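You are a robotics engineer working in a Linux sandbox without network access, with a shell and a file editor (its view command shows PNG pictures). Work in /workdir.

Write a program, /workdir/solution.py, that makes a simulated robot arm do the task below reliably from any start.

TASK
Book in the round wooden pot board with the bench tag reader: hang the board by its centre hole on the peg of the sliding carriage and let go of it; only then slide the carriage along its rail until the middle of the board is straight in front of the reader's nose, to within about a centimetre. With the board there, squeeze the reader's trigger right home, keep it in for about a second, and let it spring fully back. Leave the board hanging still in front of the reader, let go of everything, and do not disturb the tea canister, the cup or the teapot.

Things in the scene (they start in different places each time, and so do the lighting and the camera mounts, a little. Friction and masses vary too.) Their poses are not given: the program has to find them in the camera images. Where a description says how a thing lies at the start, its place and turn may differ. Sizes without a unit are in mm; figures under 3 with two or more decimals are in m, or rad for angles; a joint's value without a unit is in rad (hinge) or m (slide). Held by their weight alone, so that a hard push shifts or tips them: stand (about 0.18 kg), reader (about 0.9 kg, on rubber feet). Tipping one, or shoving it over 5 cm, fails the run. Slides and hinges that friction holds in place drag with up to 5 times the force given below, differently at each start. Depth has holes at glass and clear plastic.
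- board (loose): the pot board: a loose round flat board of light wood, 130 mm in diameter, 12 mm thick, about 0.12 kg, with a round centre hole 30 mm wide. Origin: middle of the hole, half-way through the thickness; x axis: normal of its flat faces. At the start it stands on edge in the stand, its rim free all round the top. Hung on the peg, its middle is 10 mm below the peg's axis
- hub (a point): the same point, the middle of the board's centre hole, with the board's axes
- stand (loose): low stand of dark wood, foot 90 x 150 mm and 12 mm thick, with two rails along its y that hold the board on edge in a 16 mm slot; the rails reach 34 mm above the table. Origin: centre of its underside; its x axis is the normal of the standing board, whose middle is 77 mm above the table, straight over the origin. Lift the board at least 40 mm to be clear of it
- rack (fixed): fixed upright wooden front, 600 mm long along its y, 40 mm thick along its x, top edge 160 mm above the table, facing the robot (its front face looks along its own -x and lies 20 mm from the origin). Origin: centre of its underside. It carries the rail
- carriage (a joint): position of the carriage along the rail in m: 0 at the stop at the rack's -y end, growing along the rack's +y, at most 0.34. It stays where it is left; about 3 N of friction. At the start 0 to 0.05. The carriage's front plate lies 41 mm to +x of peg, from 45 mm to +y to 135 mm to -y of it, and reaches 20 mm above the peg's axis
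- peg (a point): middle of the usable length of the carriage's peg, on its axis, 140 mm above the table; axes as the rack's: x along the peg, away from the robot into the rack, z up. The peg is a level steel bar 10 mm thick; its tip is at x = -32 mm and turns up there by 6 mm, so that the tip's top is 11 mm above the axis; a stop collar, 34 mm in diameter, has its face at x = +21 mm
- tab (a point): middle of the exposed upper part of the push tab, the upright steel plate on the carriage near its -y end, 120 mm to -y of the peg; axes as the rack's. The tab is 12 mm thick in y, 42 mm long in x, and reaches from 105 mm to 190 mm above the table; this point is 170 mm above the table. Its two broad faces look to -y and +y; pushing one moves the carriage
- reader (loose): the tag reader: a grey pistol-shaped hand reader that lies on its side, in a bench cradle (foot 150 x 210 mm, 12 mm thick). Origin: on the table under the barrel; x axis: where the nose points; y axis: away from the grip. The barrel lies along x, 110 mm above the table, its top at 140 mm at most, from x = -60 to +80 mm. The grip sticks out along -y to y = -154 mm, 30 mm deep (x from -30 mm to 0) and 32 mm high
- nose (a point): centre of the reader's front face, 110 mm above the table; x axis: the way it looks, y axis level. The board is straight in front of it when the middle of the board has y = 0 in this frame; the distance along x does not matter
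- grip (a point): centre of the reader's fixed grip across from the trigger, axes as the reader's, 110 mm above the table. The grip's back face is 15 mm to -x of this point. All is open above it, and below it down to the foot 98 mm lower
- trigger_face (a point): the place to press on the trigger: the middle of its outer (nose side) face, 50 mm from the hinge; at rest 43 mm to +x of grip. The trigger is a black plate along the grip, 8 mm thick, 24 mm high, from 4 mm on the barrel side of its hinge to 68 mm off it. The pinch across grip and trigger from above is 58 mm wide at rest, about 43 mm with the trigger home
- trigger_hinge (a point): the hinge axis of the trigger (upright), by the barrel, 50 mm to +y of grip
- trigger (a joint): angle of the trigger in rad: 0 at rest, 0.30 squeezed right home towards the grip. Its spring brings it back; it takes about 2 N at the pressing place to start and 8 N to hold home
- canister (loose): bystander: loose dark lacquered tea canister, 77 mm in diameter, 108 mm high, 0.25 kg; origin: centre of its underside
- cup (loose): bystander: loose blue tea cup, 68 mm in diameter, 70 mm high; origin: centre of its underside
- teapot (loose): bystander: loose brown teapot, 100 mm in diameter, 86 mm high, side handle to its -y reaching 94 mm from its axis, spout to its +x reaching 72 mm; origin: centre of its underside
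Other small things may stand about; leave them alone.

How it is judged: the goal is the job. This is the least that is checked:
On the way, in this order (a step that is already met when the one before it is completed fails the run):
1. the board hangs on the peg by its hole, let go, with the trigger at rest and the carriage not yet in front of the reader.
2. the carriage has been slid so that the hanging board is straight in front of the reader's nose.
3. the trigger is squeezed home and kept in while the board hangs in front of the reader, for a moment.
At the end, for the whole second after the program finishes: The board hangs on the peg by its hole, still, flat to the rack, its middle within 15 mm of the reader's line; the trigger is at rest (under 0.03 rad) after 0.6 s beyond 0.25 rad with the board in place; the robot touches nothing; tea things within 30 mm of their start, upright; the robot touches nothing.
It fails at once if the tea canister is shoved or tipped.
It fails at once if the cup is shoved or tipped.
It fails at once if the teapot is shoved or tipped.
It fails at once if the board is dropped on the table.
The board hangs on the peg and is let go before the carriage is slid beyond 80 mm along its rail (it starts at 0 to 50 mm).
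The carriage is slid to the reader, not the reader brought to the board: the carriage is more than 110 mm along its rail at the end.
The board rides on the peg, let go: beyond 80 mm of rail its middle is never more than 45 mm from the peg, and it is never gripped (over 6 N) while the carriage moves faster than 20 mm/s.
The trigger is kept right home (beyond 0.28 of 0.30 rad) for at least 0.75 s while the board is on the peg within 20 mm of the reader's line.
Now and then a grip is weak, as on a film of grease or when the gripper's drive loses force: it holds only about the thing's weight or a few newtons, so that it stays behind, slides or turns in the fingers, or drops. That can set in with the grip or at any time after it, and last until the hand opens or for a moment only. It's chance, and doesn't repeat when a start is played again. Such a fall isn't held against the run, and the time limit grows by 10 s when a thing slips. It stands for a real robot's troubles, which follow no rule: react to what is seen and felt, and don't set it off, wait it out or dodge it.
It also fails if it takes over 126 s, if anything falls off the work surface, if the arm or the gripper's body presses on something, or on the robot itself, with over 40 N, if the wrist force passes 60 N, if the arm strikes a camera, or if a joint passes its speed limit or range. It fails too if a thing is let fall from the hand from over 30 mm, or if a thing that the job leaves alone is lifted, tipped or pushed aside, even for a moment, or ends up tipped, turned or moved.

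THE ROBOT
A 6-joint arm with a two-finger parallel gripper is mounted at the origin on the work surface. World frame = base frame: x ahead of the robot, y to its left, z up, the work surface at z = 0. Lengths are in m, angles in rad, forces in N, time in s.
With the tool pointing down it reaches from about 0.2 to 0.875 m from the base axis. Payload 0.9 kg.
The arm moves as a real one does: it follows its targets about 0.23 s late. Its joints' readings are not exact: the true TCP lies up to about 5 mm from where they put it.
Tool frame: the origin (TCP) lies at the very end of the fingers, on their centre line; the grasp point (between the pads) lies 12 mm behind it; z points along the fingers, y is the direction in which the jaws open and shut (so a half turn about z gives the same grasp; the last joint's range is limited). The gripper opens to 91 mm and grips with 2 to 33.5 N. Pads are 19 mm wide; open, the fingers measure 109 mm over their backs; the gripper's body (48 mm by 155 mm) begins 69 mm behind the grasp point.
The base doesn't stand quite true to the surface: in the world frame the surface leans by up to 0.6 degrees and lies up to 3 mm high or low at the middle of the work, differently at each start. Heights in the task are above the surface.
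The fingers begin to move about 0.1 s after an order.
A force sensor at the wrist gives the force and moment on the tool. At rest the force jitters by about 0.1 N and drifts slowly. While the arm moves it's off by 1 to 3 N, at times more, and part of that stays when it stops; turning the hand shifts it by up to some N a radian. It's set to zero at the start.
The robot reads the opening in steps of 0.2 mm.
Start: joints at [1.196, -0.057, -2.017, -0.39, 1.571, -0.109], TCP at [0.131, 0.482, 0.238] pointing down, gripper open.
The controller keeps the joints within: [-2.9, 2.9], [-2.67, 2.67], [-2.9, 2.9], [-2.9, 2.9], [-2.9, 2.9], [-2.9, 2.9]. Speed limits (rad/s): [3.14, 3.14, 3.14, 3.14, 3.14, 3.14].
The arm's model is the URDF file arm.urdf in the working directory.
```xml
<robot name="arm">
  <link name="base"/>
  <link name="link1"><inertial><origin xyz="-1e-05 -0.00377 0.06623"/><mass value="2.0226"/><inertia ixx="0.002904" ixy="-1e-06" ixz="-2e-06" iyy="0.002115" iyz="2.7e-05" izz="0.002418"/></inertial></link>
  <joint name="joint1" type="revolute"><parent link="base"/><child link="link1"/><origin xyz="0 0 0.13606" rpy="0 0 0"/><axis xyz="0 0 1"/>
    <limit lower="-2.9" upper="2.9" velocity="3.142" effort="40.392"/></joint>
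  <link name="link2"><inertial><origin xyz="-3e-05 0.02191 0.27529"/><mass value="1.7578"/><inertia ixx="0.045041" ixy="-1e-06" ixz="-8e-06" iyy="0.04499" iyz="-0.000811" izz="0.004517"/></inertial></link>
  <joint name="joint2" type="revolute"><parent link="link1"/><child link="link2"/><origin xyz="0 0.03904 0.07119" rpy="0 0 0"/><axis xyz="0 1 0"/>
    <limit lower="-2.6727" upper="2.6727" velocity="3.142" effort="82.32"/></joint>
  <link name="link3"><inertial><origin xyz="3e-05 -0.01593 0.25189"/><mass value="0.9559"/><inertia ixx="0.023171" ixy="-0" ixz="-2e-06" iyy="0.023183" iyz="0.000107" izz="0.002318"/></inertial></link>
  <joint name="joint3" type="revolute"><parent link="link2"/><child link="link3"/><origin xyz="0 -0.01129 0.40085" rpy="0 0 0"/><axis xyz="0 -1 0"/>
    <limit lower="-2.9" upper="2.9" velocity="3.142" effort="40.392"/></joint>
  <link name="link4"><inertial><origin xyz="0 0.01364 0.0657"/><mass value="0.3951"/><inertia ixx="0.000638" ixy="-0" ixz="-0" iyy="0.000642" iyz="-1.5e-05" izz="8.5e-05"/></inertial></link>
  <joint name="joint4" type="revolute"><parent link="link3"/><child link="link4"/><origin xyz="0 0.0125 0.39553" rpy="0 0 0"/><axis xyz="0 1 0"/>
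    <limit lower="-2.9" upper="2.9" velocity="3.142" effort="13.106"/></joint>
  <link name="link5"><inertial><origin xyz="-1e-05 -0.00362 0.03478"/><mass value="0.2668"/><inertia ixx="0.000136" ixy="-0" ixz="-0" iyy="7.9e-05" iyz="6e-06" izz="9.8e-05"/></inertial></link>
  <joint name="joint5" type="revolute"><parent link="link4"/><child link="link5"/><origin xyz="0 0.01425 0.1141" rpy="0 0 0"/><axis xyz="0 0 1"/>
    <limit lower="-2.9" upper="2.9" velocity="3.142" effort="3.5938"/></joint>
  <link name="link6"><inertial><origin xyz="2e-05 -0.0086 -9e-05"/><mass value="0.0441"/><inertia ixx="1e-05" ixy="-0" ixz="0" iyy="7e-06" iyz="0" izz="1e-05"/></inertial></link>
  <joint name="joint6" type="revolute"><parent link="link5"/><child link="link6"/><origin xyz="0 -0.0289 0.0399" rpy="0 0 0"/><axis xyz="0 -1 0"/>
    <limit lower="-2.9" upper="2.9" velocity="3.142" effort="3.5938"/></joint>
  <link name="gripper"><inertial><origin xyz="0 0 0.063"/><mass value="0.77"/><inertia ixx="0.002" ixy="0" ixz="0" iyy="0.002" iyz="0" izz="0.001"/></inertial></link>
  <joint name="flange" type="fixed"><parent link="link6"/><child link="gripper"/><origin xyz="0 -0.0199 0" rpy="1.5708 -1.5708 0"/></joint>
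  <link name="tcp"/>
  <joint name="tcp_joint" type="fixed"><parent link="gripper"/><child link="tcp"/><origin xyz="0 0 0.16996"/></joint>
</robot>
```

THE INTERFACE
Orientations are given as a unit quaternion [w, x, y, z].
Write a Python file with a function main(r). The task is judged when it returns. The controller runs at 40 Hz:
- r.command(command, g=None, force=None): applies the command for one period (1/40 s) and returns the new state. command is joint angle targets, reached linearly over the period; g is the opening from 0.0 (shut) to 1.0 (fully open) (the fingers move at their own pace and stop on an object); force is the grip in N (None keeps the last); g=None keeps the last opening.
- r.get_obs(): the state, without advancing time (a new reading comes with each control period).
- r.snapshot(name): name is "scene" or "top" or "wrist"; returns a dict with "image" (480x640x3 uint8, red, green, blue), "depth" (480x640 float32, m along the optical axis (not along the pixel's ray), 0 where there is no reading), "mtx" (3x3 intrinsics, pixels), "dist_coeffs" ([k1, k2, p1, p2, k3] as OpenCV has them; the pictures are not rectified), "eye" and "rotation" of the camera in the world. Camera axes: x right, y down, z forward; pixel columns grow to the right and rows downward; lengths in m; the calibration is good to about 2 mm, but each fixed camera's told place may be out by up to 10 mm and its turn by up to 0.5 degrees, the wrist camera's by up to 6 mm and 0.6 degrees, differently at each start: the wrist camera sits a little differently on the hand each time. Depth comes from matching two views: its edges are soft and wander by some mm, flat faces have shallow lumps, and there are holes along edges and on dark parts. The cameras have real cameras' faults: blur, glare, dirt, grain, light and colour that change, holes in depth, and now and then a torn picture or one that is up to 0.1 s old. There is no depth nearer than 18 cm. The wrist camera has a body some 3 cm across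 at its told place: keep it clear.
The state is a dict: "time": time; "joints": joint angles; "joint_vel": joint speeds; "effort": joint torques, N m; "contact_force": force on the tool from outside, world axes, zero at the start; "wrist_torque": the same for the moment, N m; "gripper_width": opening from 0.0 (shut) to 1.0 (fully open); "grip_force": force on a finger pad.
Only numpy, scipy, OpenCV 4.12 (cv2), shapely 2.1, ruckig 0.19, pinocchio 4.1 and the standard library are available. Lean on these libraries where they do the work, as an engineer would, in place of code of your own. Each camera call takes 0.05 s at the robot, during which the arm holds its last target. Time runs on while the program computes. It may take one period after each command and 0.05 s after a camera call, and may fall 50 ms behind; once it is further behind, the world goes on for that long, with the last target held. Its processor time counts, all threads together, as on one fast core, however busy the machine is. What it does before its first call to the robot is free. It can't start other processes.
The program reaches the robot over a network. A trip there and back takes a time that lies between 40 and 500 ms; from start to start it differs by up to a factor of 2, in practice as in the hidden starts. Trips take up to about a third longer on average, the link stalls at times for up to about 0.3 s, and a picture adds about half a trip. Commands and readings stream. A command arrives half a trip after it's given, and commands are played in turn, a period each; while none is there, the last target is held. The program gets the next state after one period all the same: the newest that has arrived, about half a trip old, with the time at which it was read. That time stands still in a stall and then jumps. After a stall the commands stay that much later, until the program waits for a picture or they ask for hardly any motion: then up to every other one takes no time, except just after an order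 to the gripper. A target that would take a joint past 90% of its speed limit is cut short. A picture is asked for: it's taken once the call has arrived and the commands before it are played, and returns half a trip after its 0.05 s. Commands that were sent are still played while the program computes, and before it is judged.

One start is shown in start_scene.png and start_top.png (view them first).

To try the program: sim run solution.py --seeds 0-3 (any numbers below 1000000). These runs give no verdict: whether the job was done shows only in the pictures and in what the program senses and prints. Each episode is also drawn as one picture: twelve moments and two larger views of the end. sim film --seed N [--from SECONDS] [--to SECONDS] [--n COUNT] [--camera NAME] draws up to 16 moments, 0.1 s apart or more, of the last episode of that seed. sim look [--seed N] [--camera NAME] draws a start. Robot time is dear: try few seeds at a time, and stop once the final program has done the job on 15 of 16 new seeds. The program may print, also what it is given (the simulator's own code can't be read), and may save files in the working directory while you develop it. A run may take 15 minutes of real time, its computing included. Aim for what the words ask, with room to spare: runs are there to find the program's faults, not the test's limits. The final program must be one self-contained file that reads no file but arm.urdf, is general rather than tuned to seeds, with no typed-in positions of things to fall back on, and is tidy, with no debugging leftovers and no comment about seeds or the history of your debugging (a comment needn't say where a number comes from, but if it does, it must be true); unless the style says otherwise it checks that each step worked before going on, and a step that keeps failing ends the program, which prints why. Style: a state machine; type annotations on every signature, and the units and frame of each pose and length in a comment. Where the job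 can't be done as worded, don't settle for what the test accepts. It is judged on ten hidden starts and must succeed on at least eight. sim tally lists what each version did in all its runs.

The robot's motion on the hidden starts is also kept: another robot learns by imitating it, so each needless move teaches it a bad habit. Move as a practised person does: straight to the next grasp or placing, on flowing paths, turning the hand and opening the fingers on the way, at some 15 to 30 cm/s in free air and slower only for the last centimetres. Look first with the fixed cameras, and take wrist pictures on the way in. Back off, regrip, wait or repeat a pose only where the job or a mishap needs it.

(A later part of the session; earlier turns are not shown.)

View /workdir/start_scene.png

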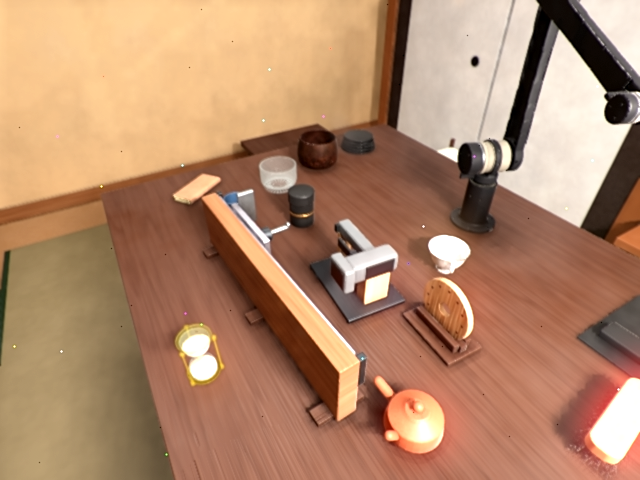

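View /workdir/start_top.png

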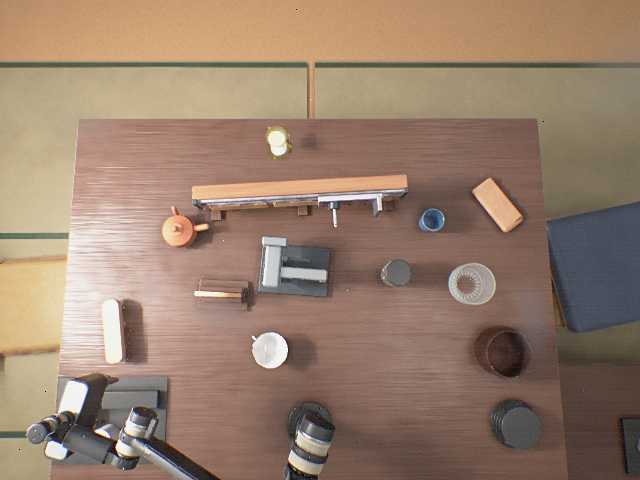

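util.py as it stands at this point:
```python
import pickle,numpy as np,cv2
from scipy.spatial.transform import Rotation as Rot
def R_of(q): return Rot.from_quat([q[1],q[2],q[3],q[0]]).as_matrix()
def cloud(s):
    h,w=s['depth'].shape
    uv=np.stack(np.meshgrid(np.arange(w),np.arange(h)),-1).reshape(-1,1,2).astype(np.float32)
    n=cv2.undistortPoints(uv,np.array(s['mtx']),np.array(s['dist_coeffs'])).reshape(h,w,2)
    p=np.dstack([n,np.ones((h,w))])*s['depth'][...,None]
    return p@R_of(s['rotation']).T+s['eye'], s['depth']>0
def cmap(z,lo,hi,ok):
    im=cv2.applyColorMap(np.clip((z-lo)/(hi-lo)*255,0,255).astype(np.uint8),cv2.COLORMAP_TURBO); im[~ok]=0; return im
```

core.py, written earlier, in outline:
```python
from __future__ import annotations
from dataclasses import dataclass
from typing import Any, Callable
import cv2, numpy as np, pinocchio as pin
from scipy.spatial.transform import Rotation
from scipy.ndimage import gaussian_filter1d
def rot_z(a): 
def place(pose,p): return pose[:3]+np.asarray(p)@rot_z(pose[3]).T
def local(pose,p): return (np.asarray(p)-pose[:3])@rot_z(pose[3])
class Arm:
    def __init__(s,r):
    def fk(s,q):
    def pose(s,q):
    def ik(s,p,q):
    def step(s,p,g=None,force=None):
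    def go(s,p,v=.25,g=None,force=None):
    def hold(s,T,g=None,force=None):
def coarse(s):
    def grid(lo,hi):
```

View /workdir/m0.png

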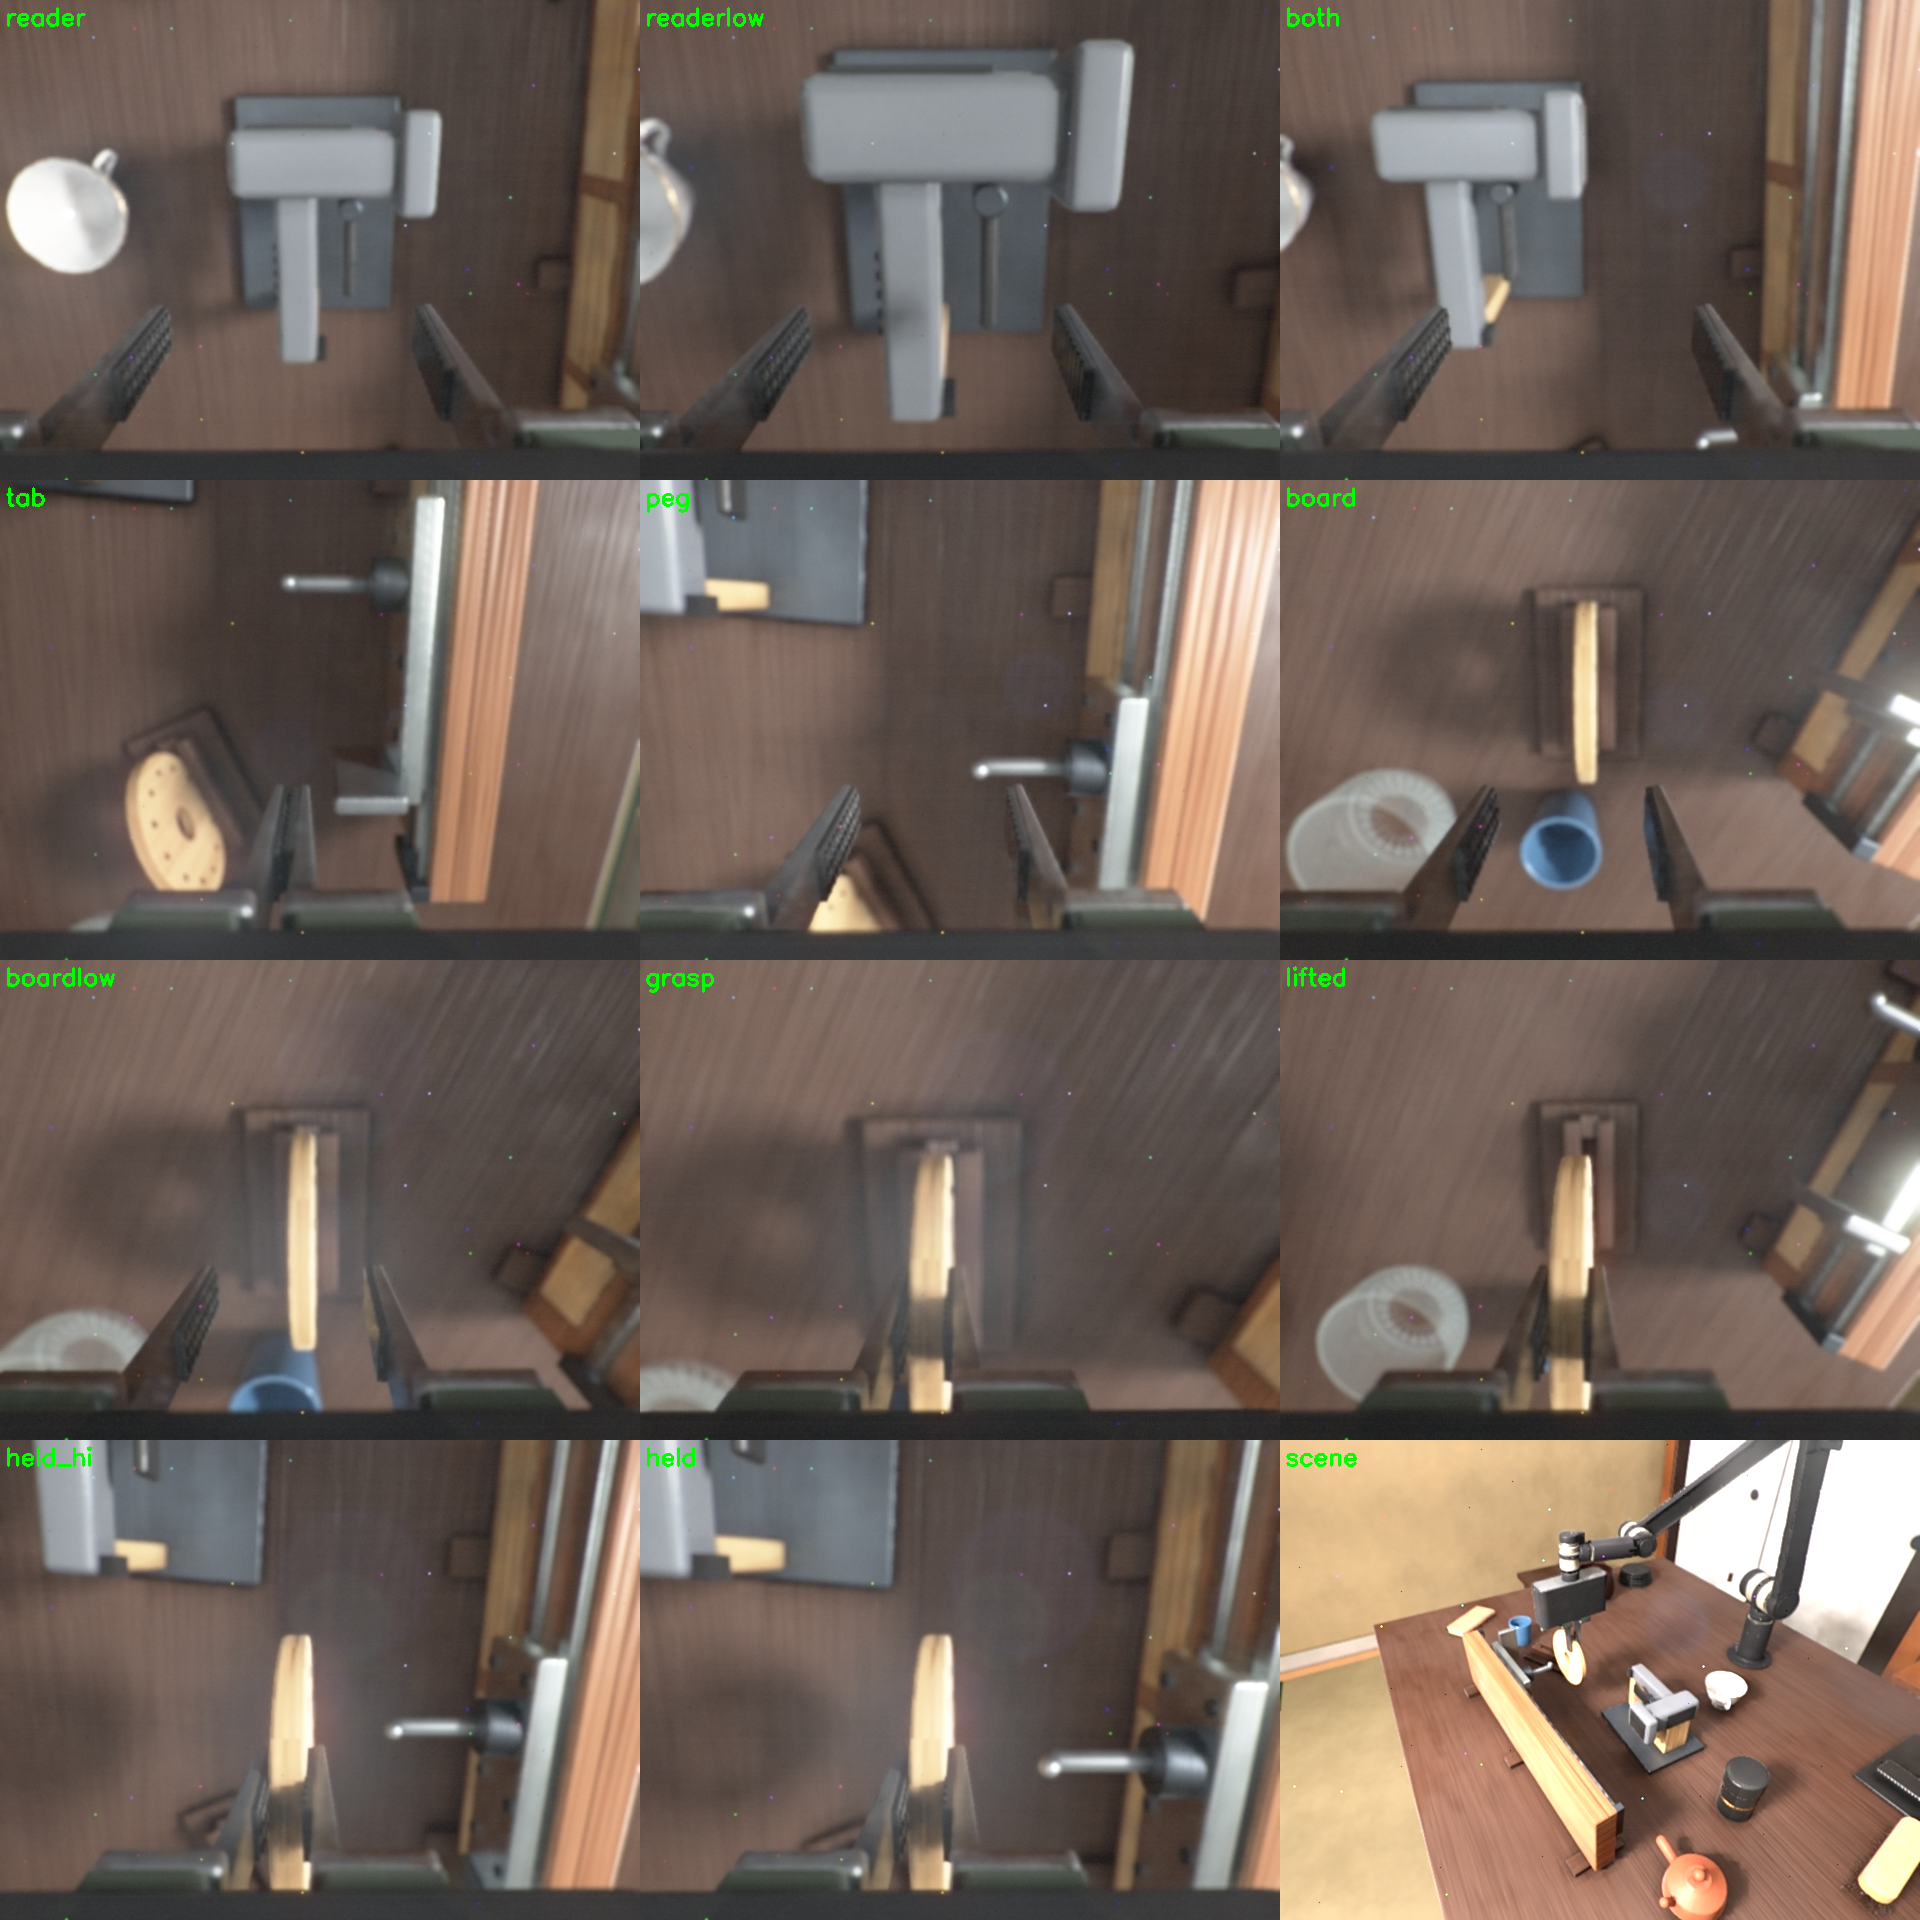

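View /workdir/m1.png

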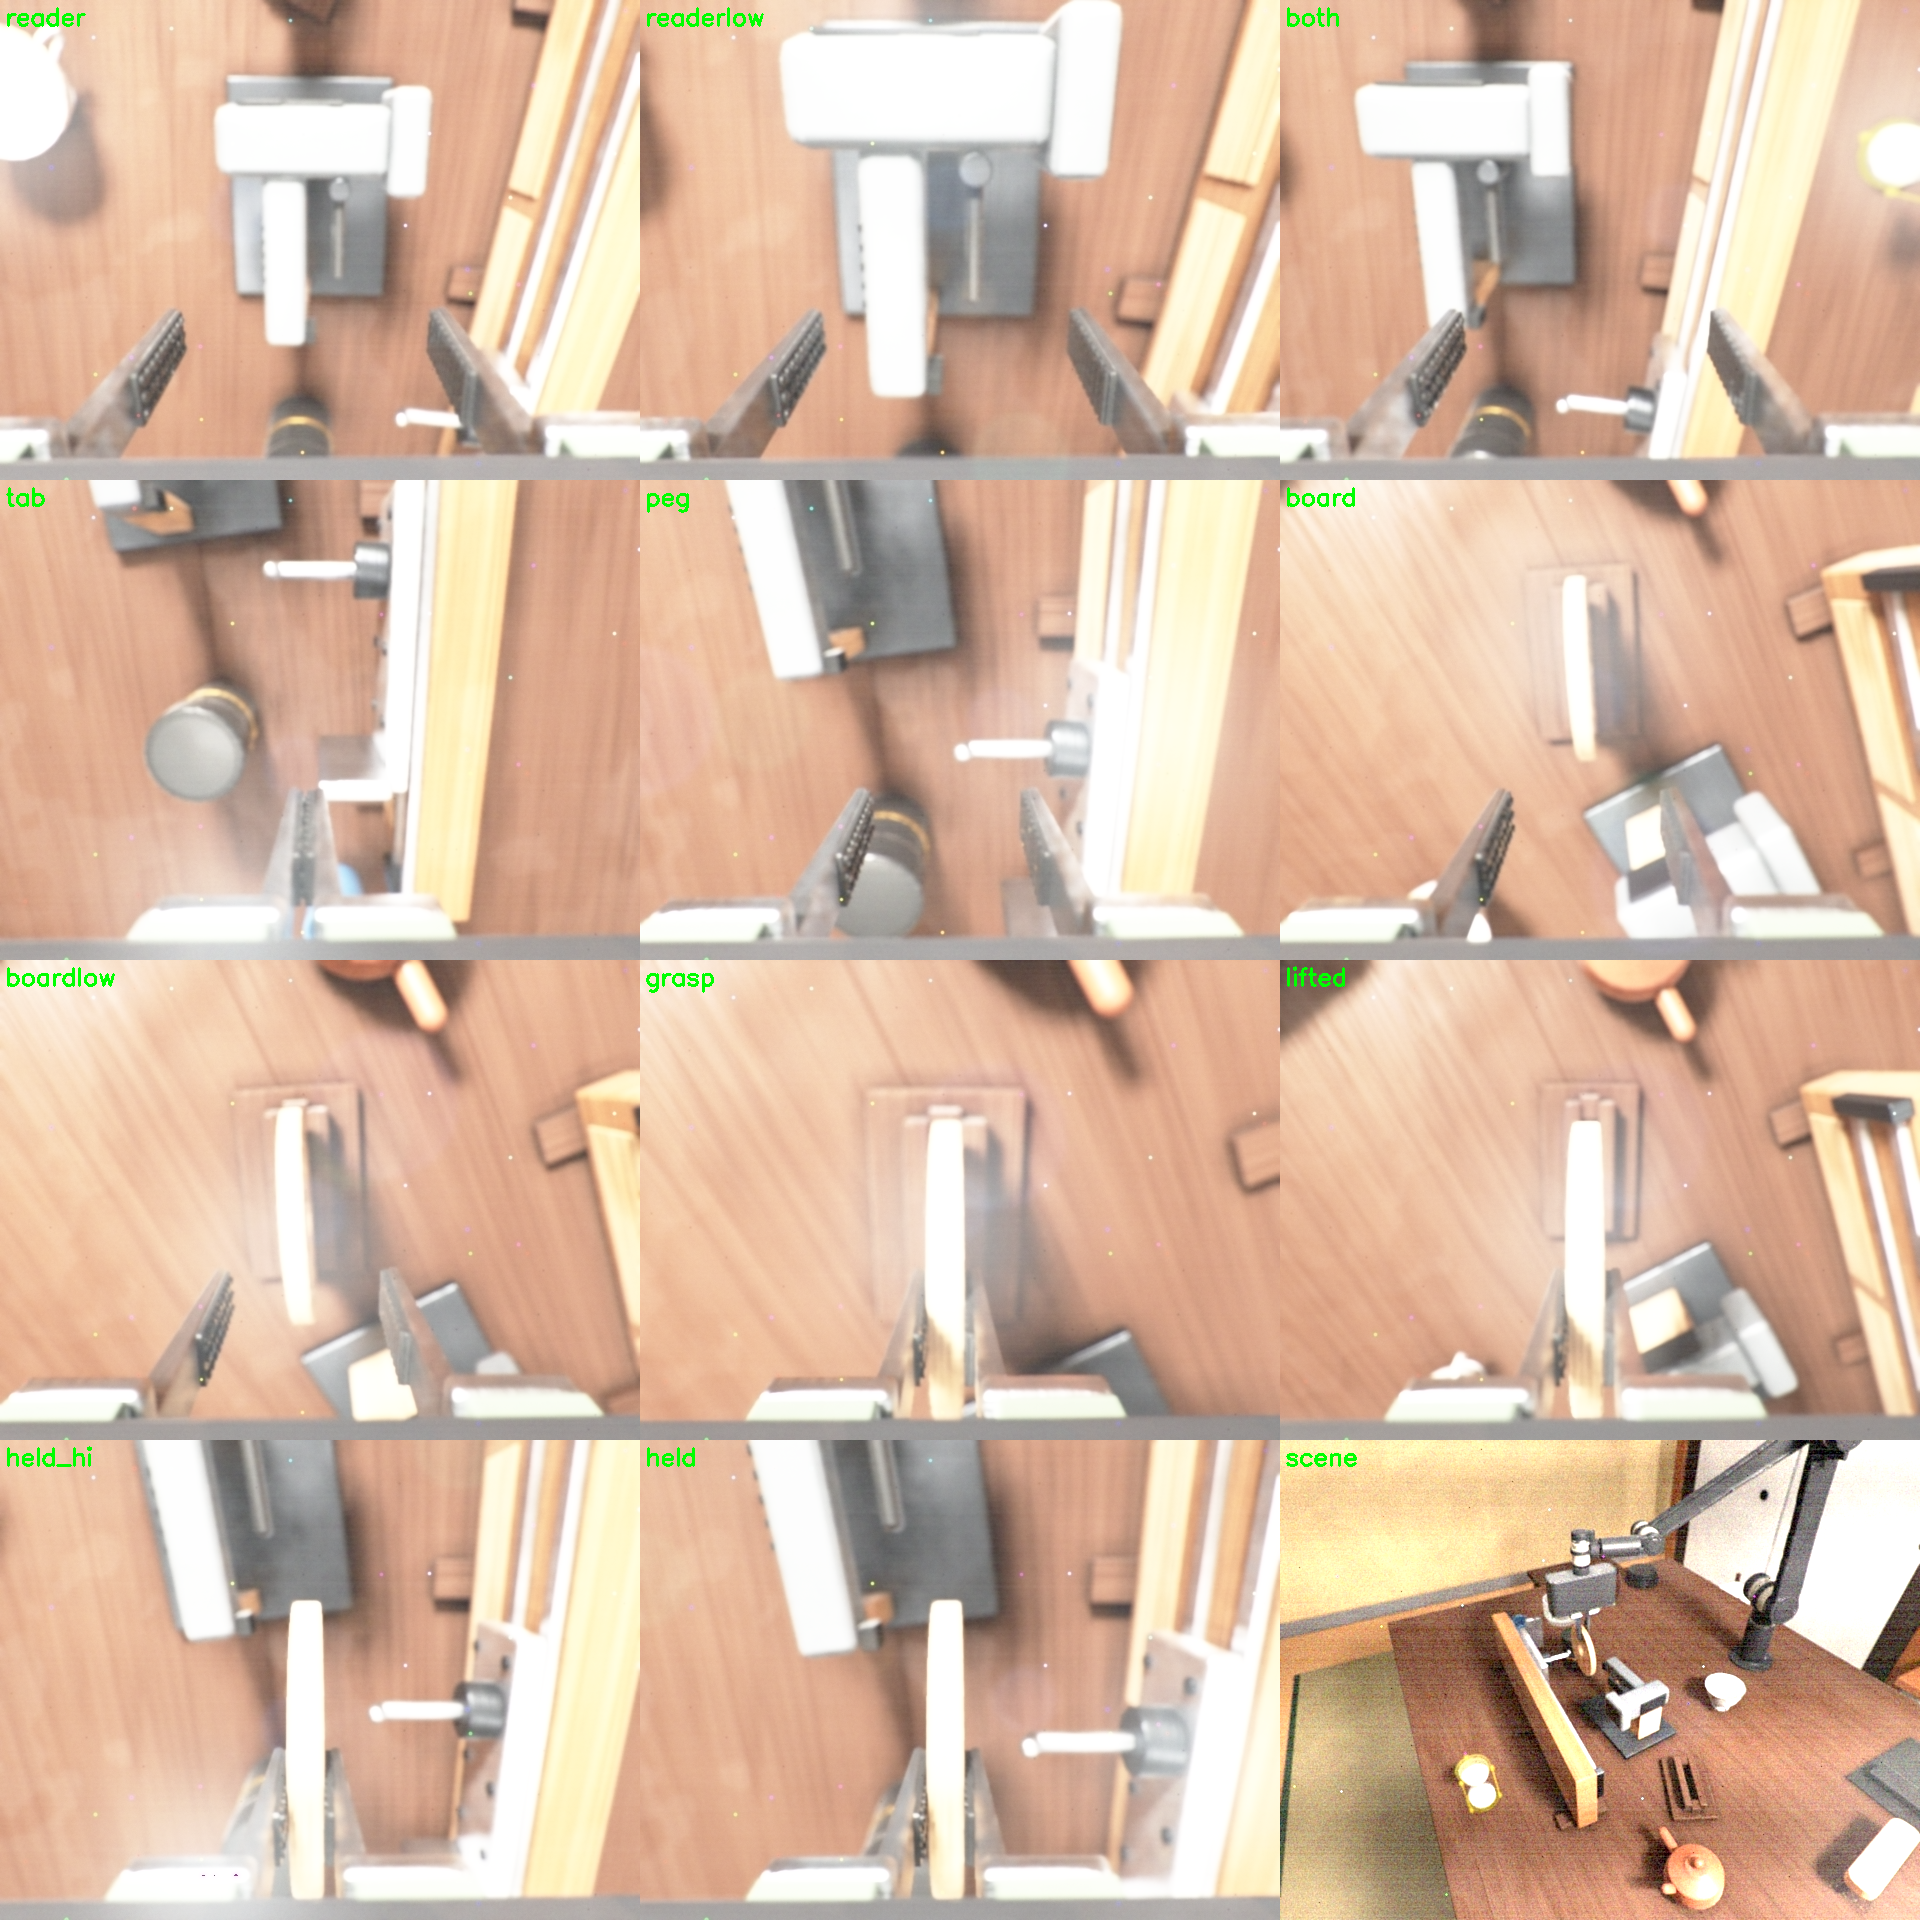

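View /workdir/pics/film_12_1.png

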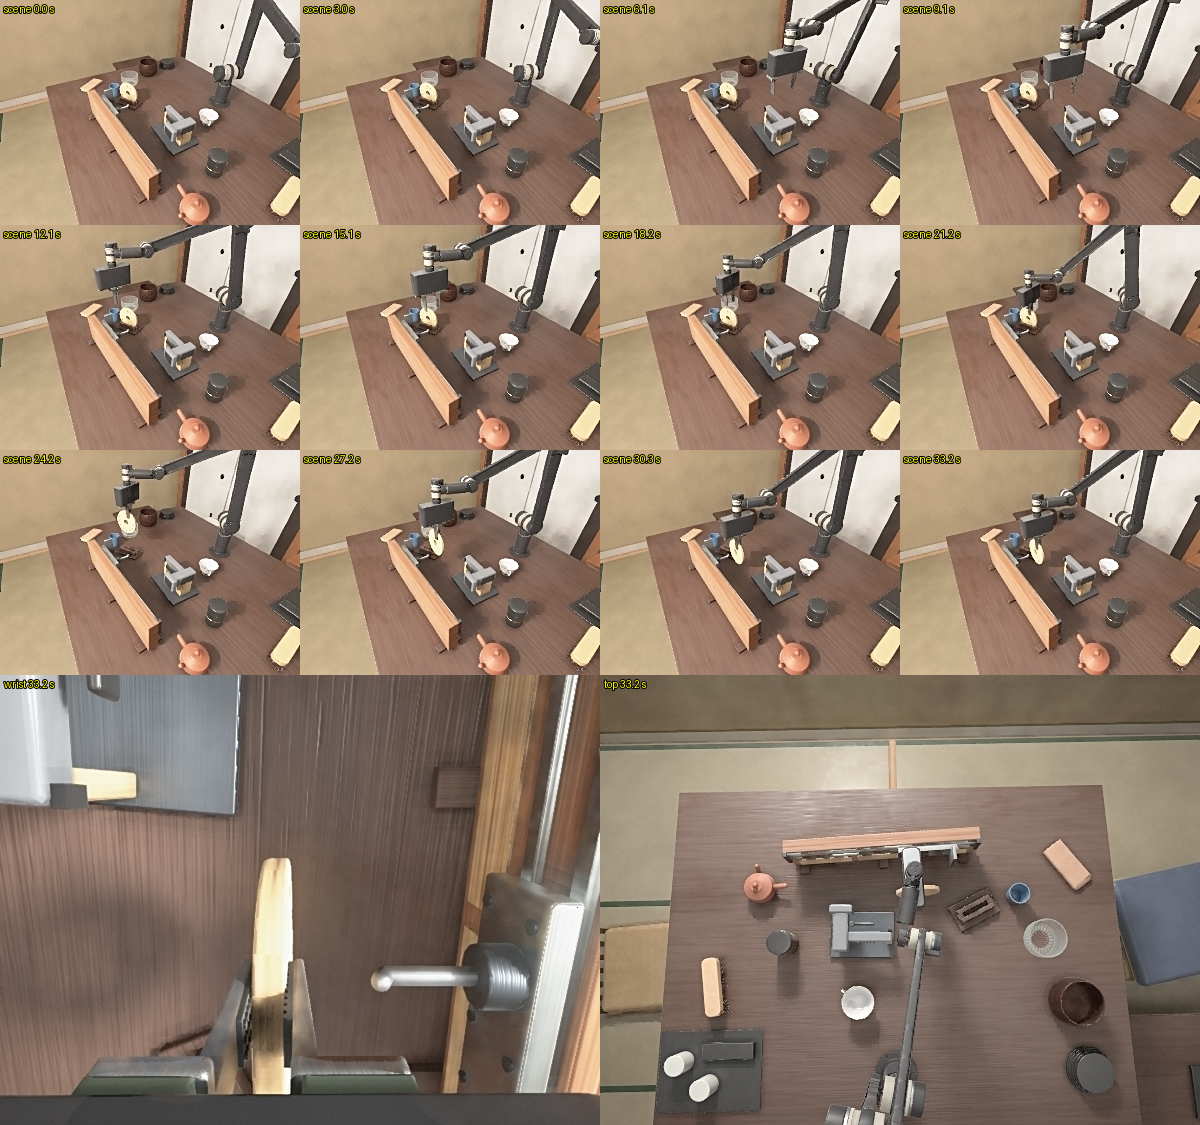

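```bash
cd /workdir; cat >> util.py <<'E'
def plot(series,fn,W=1800,H=220):
    ims=[]
    for name,t,Y in series:
        Y=np.asarray(Y).reshape(len(t),-1);im=np.full((H,W,3),255,np.uint8);lo,hi=Y.min(),Y.max()+1e-9
        X=((t-t[0])/(t[-1]-t[0])*(W-1)).astype(int)
        for s in range(int(t[0])+1,int(t[-1])+1):
            x=int((s-t[0])/(t[-1]-t[0])*(W-1));cv2.line(im,(x,0),(x,H),(225,)*3);cv2.putText(im,str(s),(x,H-3),0,.35,(0,0,0))
        y0=int((hi)/(hi-lo)*(H-20)+10);cv2.line(im,(0,y0),(W,y0),(180,)*3)
        for k,c in zip(range(Y.shape[1]),[(0,0,255),(0,160,0),(255,0,0),(0,150,200),(200,0,200),(0,0,0)]):
            cv2.polylines(im,[np.c_[X,((hi-Y[:,k])/(hi-lo)*(H-20)+10).astype(int)]],False,c,1,cv2.LINE_AA)
        cv2.putText(im,f'{name} [{lo:.3f},{hi:.3f}]',(5,14),0,.5,(0,0,0));im[-1]=0;ims.append(im)
    cv2.imwrite(fn,np.vstack(ims))
E
python3 -c "
from util import *
from core import *
np.set_printoptions(precision=2,suppress=True,linewidth=150)
ims=[]
for k,f in enumerate(['-252','283']):
  D=pickle.load(open(f'data/survey_{f}.pkl','rb'));L=D['log'];t=L[:,0]
  class R:
    def get_obs(s): return D['shots'][0]['obs']
  A=Arm(R())
  for s in D['shots']:
    P,ok=cloud(s);Q=P[ok&(abs(P[...,2]-D['rack'][2])<.012)];c=np.linalg.lstsq(np.c_[Q[:,:2]-s['eye'][:2],np.ones(len(Q))],Q[:,2],rcond=None)[0]
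    print(s['name'],(A.pose(s['obs']['joints'])-s['goal'])*1e3,(s['obs']['joints']-s['q'])*1e3,s['obs']['contact_force'],round(s['obs']['gripper_width']*91,1),round(s['obs']['grip_force'],1),np.degrees(c[:2]),round(c[2]*1e3,1))
    if s['name'] in('reader','both','board','held_hi','held','tab'): ims.append(cmap(P[...,2],-.01,.2,ok))
  if k==0: plot([('goal',t,L[:,1:4]),('err',t,L[:,5:8]-L[:,1:4]),('F',t,L[:,9:12]),('M',t,L[:,12:15]),('w',t,L[:,15]),('gf',t,L[:,16])],'m1.png')
cv2.imwrite('m0.png',np.vstack([np.hstack(ims[i:i+3]) for i in range(0,12,3)]))
"
```

View /workdir/m0.png

View /workdir/m1.png

```text
reader [-0.2   0.92 -0.01  1.24] [ 1.21 -0.02 -0.02  0.03  1.84 -0.03] [-0.12 -0.01  0.17] 90.9 0.0 [-0.13  0.07] 6.8
readerlow [-0.06  0.82  0.13  1.22] [ 1.28 -0.13  0.16  0.03  1.16  0.06] [0.3  0.21 0.17] 90.9 0.0 [-0.13  0.05] 6.5
both [-0.12  0.32 -0.08  0.7 ] [ 0.63 -0.02 -0.18 -0.03  0.01 -0.06] [ 0.31  0.32 -0.08] 90.9 0.0 [-0.12  0.04] 6.4
tab [0.01 0.12 0.02 0.22] [ 0.2  -0.05 -0.03 -0.   -0.07 -0.02] [0.03 0.22 0.18] 0.5 0.0 [-0.07 -0.15] 5.7
peg [ 0.02 -0.13  0.03 -0.31] [-0.28  0.02  0.09  0.01  0.17  0.03] [0.25 0.29 0.08] 54.6 0.0 [-0.06 -0.07] 5.9
board [0.02 0.1  0.01 0.3 ] [ 0.25 -0.04 -0.01  0.07 -0.25 -0.05] [ 0.34  0.53 -0.04] 54.6 0.0 [ 0.02 -0.35] 6.2
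boardlow [-0.81 -1.57  0.14 -1.51] [-1.46 -0.09  0.17  0.   -4.3   0.05] [ 0.81  0.48 -0.1 ] 54.6 0.0 [ 0.03 -0.35] 6.1
grasp [ 0.08  0.06  0.04 -0.81] [ 0.09 -0.01  0.05 -0.08  0.2   0.89] [0.6  0.62 0.49] 11.9 30.0 [ 0.03 -0.34] 5.8
lifted [ 0.    0.06 -0.06  0.11] [ 0.08  0.04 -0.06  0.02  0.01 -0.03] [ 0.44  0.51 -1.42] 11.9 30.0 [ 0.02 -0.33] 6.3
held_hi [ 0.05 -0.01  0.11 -0.27] [-0.02 -0.09  0.13  0.02  0.05  0.24] [ 0.09  0.28 -1.55] 11.9 30.0 [-0.04 -0.11] 6.0
held [ 0.01 -0.22  0.09 -0.36] [-0.34 -0.09  0.08  0.   -0.11  0.02] [ 0.01  0.39 -1.48] 11.9 30.0 [-0.06 -0.08] 5.9
scene [0.01 0.03 0.01 0.13] [ 0.1   0.    0.01 -0.02 -0.12 -0.03] [ 0.38  0.45 -1.44] 11.9 30.0 [-0.14 -0.14] -8.4
top [0.01 0.04 0.01 0.14] [ 0.1  -0.01  0.01 -0.01 -0.04 -0.04] [ 0.36  0.09 -1.3 ] 11.9 30.0 [-0.55  0.35] 4.6
reader [-0.05  0.68 -0.01  1.01] [ 1.01 -0.02 -0.03  0.05  0.9   0.01] [-0.61  0.06 -0.13] 90.9 0.0 [0.07 0.33] 10.2
readerlow [0.06 0.61 0.15 1.14] [ 1.1  -0.14  0.17  0.03  0.37 -0.04] [-0.24  0.19 -0.01] 90.9 0.0 [0.09 0.27] 9.9
both [-0.06  0.01 -0.1  -0.04] [-0.   -0.01 -0.21 -0.05  0.05  0.04] [-0.49 -0.05 -0.11] 90.9 0.0 [0.03 0.33] 10.4
tab [0.43 1.3  0.   1.72] [ 1.71 -0.09 -0.09  0.04  1.51 -0.01] [-0.27  0.25  0.07] 0.5 0.0 [0.05 0.22] 9.1
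peg [ 0.02 -0.15  0.05 -0.28] [-0.28  0.01  0.11 -0.01  0.05 -0.  ] [-0.52  0.12  0.2 ] 54.6 0.0 [0.06 0.3 ] 9.6
board [ 0.03 -0.1  -0.02 -0.27] [-0.25 -0.03 -0.04  0.06  0.1   0.02] [ 0.17 -0.15  0.03] 54.6 0.0 [-0.11  0.7 ] 11.8
boardlow [ 0.06  0.    0.14 -0.04] [-0.06 -0.15  0.12  0.01  0.05 -0.02] [ 0.34 -0.01  0.26] 54.6 0.0 [-0.13  0.71] 11.9
grasp [-0.05  0.16  0.03 -0.37] [ 0.46 -0.01 -0.1  -0.46 -0.41  0.84] [0.43 0.08 0.73] 11.9 29.8 [-0.14  0.76] 11.8
lifted [-0.04 -0.04 -0.18 -0.01] [-0.03  0.13 -0.21 -0.04 -0.01 -0.02] [ 0.17  0.16 -1.08] 11.9 29.8 [-0.13  0.73] 12.1
held_hi [0.17 0.13 0.38 0.15] [ 0.11 -0.29  0.53  0.29  0.53 -0.05] [-0.21  0.46 -1.01] 11.9 29.8 [0.08 0.29] 9.5
held [ 0.04 -0.06  0.12 -0.05] [-0.1  -0.13  0.12  0.04  0.01 -0.05] [-0.36  0.11 -1.05] 11.9 29.8 [0.08 0.3 ] 9.4
scene [ 0.   -0.05  0.01 -0.05] [-0.1  -0.    0.01 -0.02  0.01 -0.05] [-0.    0.11 -1.  ] 11.9 29.8 [-0.32  0.35] 8.2
top [-0.   -0.06  0.01 -0.05] [-0.1   0.    0.01 -0.01 -0.05 -0.05] [-0.11  0.04 -1.27] 11.9 29.8 [-0.14  0.43] 8.3
```

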